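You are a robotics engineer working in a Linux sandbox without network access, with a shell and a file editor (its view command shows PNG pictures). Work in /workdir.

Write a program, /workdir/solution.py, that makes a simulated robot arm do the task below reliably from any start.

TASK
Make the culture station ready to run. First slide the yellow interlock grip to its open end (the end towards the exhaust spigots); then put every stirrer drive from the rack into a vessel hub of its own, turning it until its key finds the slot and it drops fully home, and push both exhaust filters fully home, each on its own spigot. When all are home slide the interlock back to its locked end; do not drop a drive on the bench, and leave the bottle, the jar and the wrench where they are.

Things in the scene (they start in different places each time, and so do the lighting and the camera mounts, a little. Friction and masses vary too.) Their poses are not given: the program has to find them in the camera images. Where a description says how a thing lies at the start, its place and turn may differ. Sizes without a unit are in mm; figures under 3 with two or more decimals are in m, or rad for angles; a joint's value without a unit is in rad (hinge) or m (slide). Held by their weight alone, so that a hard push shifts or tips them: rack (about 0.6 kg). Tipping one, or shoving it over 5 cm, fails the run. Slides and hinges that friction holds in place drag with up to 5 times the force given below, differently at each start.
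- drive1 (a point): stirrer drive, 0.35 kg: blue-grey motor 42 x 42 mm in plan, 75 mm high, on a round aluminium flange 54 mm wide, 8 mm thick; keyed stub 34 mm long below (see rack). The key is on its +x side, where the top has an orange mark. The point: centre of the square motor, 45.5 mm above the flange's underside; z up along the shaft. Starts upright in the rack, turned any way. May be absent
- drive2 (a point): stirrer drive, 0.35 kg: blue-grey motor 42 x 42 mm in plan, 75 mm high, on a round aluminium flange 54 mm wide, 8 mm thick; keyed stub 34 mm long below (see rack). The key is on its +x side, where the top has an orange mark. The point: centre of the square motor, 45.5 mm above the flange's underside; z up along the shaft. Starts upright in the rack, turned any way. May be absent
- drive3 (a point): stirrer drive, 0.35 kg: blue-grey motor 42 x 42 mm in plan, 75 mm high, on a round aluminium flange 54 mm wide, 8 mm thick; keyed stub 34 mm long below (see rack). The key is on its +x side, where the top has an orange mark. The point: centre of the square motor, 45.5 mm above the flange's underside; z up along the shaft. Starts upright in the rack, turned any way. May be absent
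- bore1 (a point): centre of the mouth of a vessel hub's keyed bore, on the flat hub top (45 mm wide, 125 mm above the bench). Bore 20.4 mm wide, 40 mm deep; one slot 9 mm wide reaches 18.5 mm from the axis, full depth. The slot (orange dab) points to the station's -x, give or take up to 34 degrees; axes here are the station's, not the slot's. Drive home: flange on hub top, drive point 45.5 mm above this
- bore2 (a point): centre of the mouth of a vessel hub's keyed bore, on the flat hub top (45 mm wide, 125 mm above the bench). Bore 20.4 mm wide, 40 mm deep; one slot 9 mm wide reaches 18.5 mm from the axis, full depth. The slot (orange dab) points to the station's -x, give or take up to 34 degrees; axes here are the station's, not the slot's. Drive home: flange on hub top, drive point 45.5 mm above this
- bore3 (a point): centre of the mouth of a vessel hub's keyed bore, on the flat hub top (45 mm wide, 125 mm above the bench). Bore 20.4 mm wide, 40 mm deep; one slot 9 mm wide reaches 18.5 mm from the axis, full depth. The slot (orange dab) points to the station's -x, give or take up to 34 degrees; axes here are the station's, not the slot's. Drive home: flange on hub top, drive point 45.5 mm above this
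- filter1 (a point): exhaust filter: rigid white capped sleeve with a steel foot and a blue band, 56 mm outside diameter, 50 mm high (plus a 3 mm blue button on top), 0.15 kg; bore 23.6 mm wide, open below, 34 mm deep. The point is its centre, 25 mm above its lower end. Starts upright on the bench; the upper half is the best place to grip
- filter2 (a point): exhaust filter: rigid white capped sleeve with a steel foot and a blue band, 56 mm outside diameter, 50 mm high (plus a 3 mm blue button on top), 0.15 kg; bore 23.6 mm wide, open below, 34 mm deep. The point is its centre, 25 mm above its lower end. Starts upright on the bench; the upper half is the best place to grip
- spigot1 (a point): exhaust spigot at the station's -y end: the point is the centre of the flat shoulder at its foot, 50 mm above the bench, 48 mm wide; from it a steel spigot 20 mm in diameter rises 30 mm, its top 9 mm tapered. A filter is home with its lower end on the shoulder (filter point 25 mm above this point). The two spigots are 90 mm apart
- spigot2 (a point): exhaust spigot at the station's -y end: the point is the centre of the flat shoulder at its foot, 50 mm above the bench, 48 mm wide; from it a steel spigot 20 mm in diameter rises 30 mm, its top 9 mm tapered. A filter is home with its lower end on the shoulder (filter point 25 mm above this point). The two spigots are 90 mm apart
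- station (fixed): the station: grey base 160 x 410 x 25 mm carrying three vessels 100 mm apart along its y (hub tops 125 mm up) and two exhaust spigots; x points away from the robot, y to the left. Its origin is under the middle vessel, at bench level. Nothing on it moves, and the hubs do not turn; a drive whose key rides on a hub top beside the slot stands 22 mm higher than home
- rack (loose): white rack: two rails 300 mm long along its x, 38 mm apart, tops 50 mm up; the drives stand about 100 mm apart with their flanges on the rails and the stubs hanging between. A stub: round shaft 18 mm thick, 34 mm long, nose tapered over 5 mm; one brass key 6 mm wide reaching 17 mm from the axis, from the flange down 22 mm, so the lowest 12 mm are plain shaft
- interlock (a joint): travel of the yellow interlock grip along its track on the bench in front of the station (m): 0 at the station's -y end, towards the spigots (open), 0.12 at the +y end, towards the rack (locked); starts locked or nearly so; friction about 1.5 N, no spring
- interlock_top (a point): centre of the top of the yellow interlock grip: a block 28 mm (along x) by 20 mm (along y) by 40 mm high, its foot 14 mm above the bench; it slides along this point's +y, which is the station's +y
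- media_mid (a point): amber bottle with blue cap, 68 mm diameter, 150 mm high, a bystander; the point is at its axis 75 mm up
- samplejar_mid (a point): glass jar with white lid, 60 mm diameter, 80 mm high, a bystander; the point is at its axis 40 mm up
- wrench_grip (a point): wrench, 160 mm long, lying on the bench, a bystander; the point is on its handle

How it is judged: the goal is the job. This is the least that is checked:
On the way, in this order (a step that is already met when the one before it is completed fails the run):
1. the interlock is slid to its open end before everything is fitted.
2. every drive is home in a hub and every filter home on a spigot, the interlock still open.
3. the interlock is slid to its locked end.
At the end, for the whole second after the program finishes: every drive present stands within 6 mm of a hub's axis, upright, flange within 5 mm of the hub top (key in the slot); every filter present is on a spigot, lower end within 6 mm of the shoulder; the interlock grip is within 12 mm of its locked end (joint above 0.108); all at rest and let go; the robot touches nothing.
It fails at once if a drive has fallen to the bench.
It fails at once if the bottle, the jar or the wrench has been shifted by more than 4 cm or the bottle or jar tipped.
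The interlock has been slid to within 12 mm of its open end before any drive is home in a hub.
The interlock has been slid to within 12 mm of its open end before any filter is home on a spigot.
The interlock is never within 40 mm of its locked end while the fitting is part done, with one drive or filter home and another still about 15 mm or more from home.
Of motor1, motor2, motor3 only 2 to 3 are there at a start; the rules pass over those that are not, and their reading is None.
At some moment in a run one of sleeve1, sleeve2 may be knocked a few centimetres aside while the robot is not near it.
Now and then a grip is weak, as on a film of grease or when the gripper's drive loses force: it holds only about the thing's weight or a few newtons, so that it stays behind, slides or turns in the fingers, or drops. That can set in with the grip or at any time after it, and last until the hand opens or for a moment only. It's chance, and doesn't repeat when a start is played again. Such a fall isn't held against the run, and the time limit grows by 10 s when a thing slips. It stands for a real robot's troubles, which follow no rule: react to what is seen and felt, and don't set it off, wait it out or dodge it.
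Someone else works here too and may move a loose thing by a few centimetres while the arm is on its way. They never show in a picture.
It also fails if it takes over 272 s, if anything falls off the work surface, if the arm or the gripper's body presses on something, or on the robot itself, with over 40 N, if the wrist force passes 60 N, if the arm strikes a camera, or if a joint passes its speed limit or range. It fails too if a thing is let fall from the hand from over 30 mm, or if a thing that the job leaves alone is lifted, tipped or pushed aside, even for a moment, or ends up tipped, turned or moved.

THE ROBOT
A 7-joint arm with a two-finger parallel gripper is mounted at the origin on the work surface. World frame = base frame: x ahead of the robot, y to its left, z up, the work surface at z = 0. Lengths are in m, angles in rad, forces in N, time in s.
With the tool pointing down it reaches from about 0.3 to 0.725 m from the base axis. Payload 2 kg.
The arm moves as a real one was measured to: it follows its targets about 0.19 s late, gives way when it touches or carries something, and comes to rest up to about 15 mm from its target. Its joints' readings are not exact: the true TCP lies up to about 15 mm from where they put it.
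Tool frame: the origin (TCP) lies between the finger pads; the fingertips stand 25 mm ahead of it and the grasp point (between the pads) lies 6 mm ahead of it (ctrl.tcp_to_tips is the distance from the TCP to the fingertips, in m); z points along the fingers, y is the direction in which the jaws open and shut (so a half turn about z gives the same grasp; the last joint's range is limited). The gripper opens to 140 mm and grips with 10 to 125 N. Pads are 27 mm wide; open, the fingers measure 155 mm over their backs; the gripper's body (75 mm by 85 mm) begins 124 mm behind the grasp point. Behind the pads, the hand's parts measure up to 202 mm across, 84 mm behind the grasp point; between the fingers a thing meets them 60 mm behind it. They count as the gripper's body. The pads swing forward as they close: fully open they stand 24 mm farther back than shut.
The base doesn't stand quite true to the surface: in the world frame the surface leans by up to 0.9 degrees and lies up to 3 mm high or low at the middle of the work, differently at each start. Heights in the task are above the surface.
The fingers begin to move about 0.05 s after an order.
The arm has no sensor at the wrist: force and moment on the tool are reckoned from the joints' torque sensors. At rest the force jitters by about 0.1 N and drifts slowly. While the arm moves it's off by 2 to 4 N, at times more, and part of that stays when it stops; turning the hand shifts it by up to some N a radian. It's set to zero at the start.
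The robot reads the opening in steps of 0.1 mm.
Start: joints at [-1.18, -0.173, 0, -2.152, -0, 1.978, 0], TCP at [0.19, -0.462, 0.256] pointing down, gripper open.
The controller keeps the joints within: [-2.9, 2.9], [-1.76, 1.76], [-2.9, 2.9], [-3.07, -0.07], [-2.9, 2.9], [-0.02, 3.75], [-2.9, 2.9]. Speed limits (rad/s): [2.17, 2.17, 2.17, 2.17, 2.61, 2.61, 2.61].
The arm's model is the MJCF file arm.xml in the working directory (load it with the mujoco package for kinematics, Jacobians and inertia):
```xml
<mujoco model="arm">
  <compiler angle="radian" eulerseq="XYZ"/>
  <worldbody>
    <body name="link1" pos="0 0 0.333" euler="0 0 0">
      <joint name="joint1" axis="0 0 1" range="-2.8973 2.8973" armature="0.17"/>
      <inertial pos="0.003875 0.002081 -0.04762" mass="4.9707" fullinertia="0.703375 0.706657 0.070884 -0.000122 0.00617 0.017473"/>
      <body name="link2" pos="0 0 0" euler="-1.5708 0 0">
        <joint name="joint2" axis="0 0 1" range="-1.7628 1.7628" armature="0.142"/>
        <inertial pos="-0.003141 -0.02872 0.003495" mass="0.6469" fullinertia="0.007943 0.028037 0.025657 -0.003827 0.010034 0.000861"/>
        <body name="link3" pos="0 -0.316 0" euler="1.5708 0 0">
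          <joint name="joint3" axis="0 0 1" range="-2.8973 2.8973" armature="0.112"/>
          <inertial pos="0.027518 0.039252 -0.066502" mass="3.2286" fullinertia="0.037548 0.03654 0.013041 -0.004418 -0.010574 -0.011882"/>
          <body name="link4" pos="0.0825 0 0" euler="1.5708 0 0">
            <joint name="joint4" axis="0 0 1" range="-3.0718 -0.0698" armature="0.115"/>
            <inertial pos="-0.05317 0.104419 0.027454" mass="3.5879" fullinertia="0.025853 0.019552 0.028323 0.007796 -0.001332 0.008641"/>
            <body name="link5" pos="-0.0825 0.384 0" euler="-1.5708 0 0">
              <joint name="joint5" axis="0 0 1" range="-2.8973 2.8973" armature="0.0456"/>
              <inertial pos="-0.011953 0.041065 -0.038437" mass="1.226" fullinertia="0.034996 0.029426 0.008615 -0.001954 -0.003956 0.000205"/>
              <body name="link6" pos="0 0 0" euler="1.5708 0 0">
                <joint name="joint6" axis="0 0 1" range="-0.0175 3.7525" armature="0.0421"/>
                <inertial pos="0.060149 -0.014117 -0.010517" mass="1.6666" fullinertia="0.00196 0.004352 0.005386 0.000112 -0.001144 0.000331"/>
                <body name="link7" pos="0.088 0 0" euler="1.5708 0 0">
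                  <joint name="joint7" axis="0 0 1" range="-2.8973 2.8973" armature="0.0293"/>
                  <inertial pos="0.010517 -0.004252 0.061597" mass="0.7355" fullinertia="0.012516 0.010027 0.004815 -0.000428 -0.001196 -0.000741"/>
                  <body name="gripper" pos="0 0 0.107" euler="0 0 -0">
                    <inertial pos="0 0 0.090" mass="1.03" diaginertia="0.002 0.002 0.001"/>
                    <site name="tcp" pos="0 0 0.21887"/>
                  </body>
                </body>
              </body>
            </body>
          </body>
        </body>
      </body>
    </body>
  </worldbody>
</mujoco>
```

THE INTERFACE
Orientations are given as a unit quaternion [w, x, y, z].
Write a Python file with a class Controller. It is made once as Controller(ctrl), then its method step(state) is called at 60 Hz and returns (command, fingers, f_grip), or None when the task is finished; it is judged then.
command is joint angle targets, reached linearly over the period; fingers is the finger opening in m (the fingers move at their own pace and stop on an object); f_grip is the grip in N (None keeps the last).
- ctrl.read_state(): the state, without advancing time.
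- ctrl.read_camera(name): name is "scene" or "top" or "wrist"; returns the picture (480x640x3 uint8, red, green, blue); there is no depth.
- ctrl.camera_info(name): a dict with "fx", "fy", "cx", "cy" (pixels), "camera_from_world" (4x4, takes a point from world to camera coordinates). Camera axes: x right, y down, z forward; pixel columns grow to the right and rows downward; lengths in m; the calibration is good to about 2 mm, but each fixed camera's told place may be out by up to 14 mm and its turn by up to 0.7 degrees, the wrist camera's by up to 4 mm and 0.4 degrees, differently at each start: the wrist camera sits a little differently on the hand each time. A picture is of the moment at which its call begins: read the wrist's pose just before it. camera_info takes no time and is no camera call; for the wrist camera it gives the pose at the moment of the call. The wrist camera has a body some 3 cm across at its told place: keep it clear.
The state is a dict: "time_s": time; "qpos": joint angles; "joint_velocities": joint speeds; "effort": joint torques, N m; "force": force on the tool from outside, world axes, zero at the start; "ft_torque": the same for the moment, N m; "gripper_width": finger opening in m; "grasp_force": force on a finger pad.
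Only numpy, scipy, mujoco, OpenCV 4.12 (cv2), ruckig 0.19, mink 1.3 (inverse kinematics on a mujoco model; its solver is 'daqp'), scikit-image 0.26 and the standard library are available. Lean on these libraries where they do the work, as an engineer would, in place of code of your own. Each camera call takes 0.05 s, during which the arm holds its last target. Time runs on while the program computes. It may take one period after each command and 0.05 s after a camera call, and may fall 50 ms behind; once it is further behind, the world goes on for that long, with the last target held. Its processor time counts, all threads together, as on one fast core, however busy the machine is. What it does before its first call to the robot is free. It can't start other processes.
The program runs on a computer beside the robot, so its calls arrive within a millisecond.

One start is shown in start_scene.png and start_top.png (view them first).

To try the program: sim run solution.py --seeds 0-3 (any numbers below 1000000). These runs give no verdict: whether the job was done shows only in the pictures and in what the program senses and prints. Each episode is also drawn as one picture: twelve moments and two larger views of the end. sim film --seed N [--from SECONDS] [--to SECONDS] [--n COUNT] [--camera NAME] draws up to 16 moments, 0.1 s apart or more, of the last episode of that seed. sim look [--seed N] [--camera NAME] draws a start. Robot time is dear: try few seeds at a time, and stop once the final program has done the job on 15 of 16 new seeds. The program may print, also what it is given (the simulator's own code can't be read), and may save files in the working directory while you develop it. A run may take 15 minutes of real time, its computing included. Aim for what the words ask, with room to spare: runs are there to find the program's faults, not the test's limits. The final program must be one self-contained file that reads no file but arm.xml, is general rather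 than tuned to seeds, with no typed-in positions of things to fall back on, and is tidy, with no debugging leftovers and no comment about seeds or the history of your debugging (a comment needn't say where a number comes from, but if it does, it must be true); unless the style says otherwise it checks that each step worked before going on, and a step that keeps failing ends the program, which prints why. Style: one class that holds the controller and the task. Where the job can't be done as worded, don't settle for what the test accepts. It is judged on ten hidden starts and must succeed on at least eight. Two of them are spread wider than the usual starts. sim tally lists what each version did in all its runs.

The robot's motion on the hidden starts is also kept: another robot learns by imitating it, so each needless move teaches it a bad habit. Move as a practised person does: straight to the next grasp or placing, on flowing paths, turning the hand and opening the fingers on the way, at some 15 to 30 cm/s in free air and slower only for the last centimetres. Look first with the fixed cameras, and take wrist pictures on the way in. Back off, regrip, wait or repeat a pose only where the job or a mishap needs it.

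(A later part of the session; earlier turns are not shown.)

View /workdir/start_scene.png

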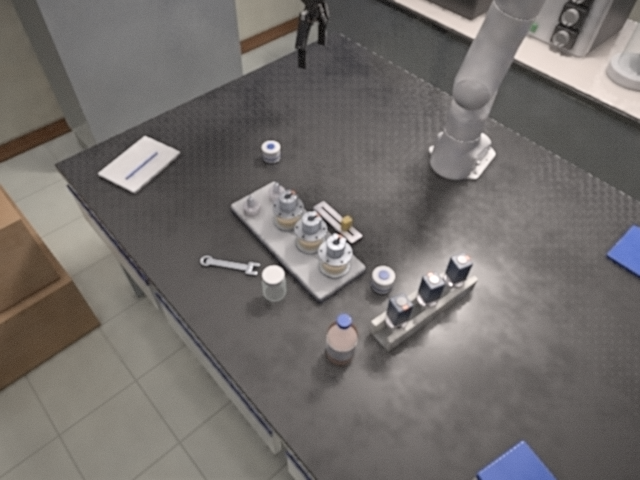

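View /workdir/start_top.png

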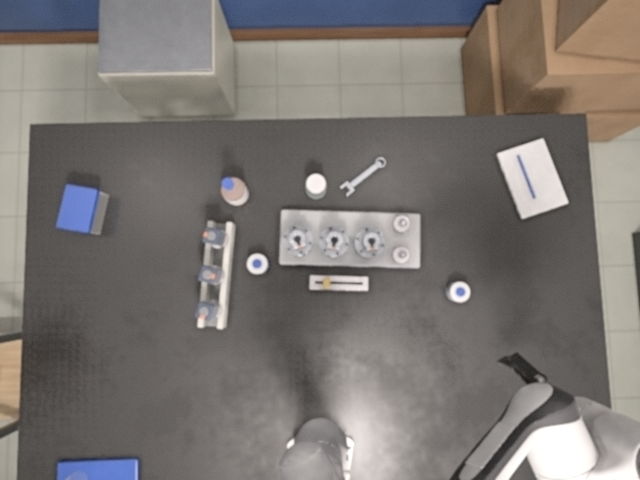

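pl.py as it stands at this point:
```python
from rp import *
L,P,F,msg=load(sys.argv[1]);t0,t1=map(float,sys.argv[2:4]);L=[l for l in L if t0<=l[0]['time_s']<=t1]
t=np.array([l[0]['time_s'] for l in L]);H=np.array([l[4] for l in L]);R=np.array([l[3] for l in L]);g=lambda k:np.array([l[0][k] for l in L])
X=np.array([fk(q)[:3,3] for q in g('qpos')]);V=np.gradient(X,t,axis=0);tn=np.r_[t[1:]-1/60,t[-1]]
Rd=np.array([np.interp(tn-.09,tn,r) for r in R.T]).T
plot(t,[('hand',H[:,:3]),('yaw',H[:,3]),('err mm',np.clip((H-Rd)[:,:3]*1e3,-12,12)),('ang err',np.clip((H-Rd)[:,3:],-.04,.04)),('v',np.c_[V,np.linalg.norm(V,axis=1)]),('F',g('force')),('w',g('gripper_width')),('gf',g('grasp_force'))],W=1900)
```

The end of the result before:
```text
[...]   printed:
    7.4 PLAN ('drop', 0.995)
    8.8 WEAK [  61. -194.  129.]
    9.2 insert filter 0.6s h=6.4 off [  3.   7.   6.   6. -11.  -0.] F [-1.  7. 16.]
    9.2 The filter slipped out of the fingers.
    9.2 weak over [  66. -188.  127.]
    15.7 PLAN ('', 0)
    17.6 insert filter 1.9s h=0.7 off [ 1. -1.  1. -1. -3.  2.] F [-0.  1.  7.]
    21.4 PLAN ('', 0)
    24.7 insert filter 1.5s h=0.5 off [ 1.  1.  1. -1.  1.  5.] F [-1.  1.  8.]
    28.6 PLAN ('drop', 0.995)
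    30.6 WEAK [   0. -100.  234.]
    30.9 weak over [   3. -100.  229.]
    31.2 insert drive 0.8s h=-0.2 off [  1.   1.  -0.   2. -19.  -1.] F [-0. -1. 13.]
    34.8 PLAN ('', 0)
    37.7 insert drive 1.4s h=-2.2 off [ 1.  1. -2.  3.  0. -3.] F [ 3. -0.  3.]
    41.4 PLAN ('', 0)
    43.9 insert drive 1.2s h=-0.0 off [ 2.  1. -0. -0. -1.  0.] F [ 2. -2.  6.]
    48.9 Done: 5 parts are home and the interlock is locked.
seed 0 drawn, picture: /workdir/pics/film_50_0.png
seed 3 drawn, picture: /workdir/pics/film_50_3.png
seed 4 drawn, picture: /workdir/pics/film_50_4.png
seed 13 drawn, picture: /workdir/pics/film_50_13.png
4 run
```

```bash
cd /workdir; export OMP_NUM_THREADS=1 OPENBLAS_NUM_THREADS=1; python pl.py 0 21 36; python rp.py 3 26.5 31.5; cp pics/a.png pics/c.png;  python rp.py 4 19.5 23; python rp.py 0 22 36
```

View /workdir/pics/b.png

View /workdir/pics/c.png

```text
26.56 56ms [('slots', 178, 1), ('held', 35, 1)] hand [-14.  50. 241.  30.  -2.  -6.] held [ -0.9  -0.2 -58.2  -1.3   2.1   0.7]
27.44 34ms [('slots', 184, 1)] hand [  7.   2. 221.  17. -24.  -2.] held [ -0.8  -0.2 -58.2  -1.1   2.1   0.7]
30.57 32ms [('slots', 180, 1)] hand [  5.   1. 221.  14. -17.   1.] held [ -0.8  -0.2 -58.2  -1.1   2.1   0.7]
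31.36 31ms [('slots', 182, 1)] hand [  7.   1. 221.  14.  -9.   2.] held [ -0.8  -0.2 -58.2  -1.1   2.1   0.7]
19.78 41ms [('slots', 1, 0), ('part', 40, 1)] hand [  -29.   326.   170. -1447.    -8.     1.] part [-30.9 327.9  50.  126.4]
20.85 23ms [('slots', 0, 0), ('held', 34, 1)] hand [  -29.   328.   139. -1446.    -2.     6.] held [ -0.7  -0.1 -87.9   1.1   3.4   0.5]
20.93 22ms [('slots', 1, 0), ('held', 34, 1)] hand [  -29.   328.   155. -1446.    -1.     7.] held [  -1.1   -0.2 -102.9    3.     3.6    0.5]
21.02 22ms [('slots', 1, 0), ('held', 26, 1)] hand [  -29.   328.   166. -1446.    -1.     8.] held [   3.3   -0.  -129.     3.2    3.6   -0. ]
21.10 12ms [('slots', 1, 0)] hand [  -29.   327.   168. -1446.    -2.     6.] held [   3.3   -0.  -129.1    3.4    3.6    0.1]
21.48 25ms [('slots', 1, 0), ('part', 47, 1)] hand [  -27.   328.   162. -1447.    -0.     9.] part [-26.2 329.8  50.2 155.1]
21.85 25ms [('slots', 2, 0), ('part', 47, 1)] hand [  -27.   328.   140. -1400.    -5.     0.] part [-26.4 329.7  49.9 170.9]
22.63 21ms [('slots', 0, 0), ('held', 31, 1)] hand [  -25.   329.   125. -1400.    -4.     2.] held [ -1.3  -0.1 -57.2  -0.7   4.    0.5]
22.03 62ms [('slots', 125, 1), ('held', 38, 1)] hand [ -26.   46.  244. -365.   -1.    1.] held [  0.2  -0.1 -60.    2.1   3.    0.4]
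23.48 39ms [('slots', 148, 1), ('held', 37, 1)] hand [   0.    1.  194. -358.  -10.    3.] held [  0.2  -0.1 -60.    2.6   3.1   0.4]
25.27 54ms [('slots', 149, 1), ('held', 38, 1)] hand [  -0.    1.  198. -357.   -9.    3.] held [  0.1  -0.1 -59.8   2.5   3.1   0.5]
27.13 51ms [('slots', 148, 1), ('held', 38, 1)] hand [   1.    1.  194. -357.   -3.    1.] held [  0.1  -0.1 -59.9   2.5   3.3   0.5]
28.78 34ms [('slots', 152, 1), ('held', 38, 1)] hand [  -3.    0.  207. -356.  -20.    6.] held [  0.   -0.1 -59.7   2.9   3.4   0.5]
35.40 41ms [('slots', 135, 1), ('held', 38, 1)] hand [  -3.    0.  191. -603.  -15.    8.] held [ -0.   -0.1 -59.7   3.    3.4   0.5]
Traceback (most recent call last):
  File "/workdir/pl.py", line 6, in <module>
    plot(t,[('hand',H[:,:3]),('yaw',H[:,3]),('err mm',np.clip((H-Rd)[:,:3]*1e3,-12,12)),('ang err',np.clip((H-Rd)[:,3:],-.04,.04)),('v',np.c_[V,np.linalg.norm(V,axis=1)]),('F',g('force')),('w',g('gripper_width')),('gf',g('grasp_force'))],W=1900)
    ~~~~^^^^^^^^^^^^^^^^^^^^^^^^^^^^^^^^^^^^^^^^^^^^^^^^^^^^^^^^^^^^^^^^^^^^^^^^^^^^^^^^^^^^^^^^^^^^^^^^^^^^^^^^^^^^^^^^^^^^^^^^^^^^^^^^^^^^^^^^^^^^^^^^^^^^^^^^^^^^^^^^^^^^^^^^^^^^^^^^^^^^^^^^^^^^^^^^^^^^^^^^^^^^^^^^^^^^^^^^^^^^^^^^^^^^^^^^^^^^^
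  File "/workdir/u.py", line 16, in plot
    cv2.line(im,(0,int(y(0))),(W,int(y(0))),(180,)*3)
    ~~~~~~~~^^^^^^^^^^^^^^^^^^^^^^^^^^^^^^^^^^^^^^^^^
cv2.error: OpenCV(4.12.0) :-1: error: (-5:Bad argument) in function 'line'
> Overload resolution failed:
>  - Can't parse 'pt1'. Sequence item with index 1 has a wrong type
>  - Can't parse 'pt1'. Sequence item with index 1 has a wrong type
```

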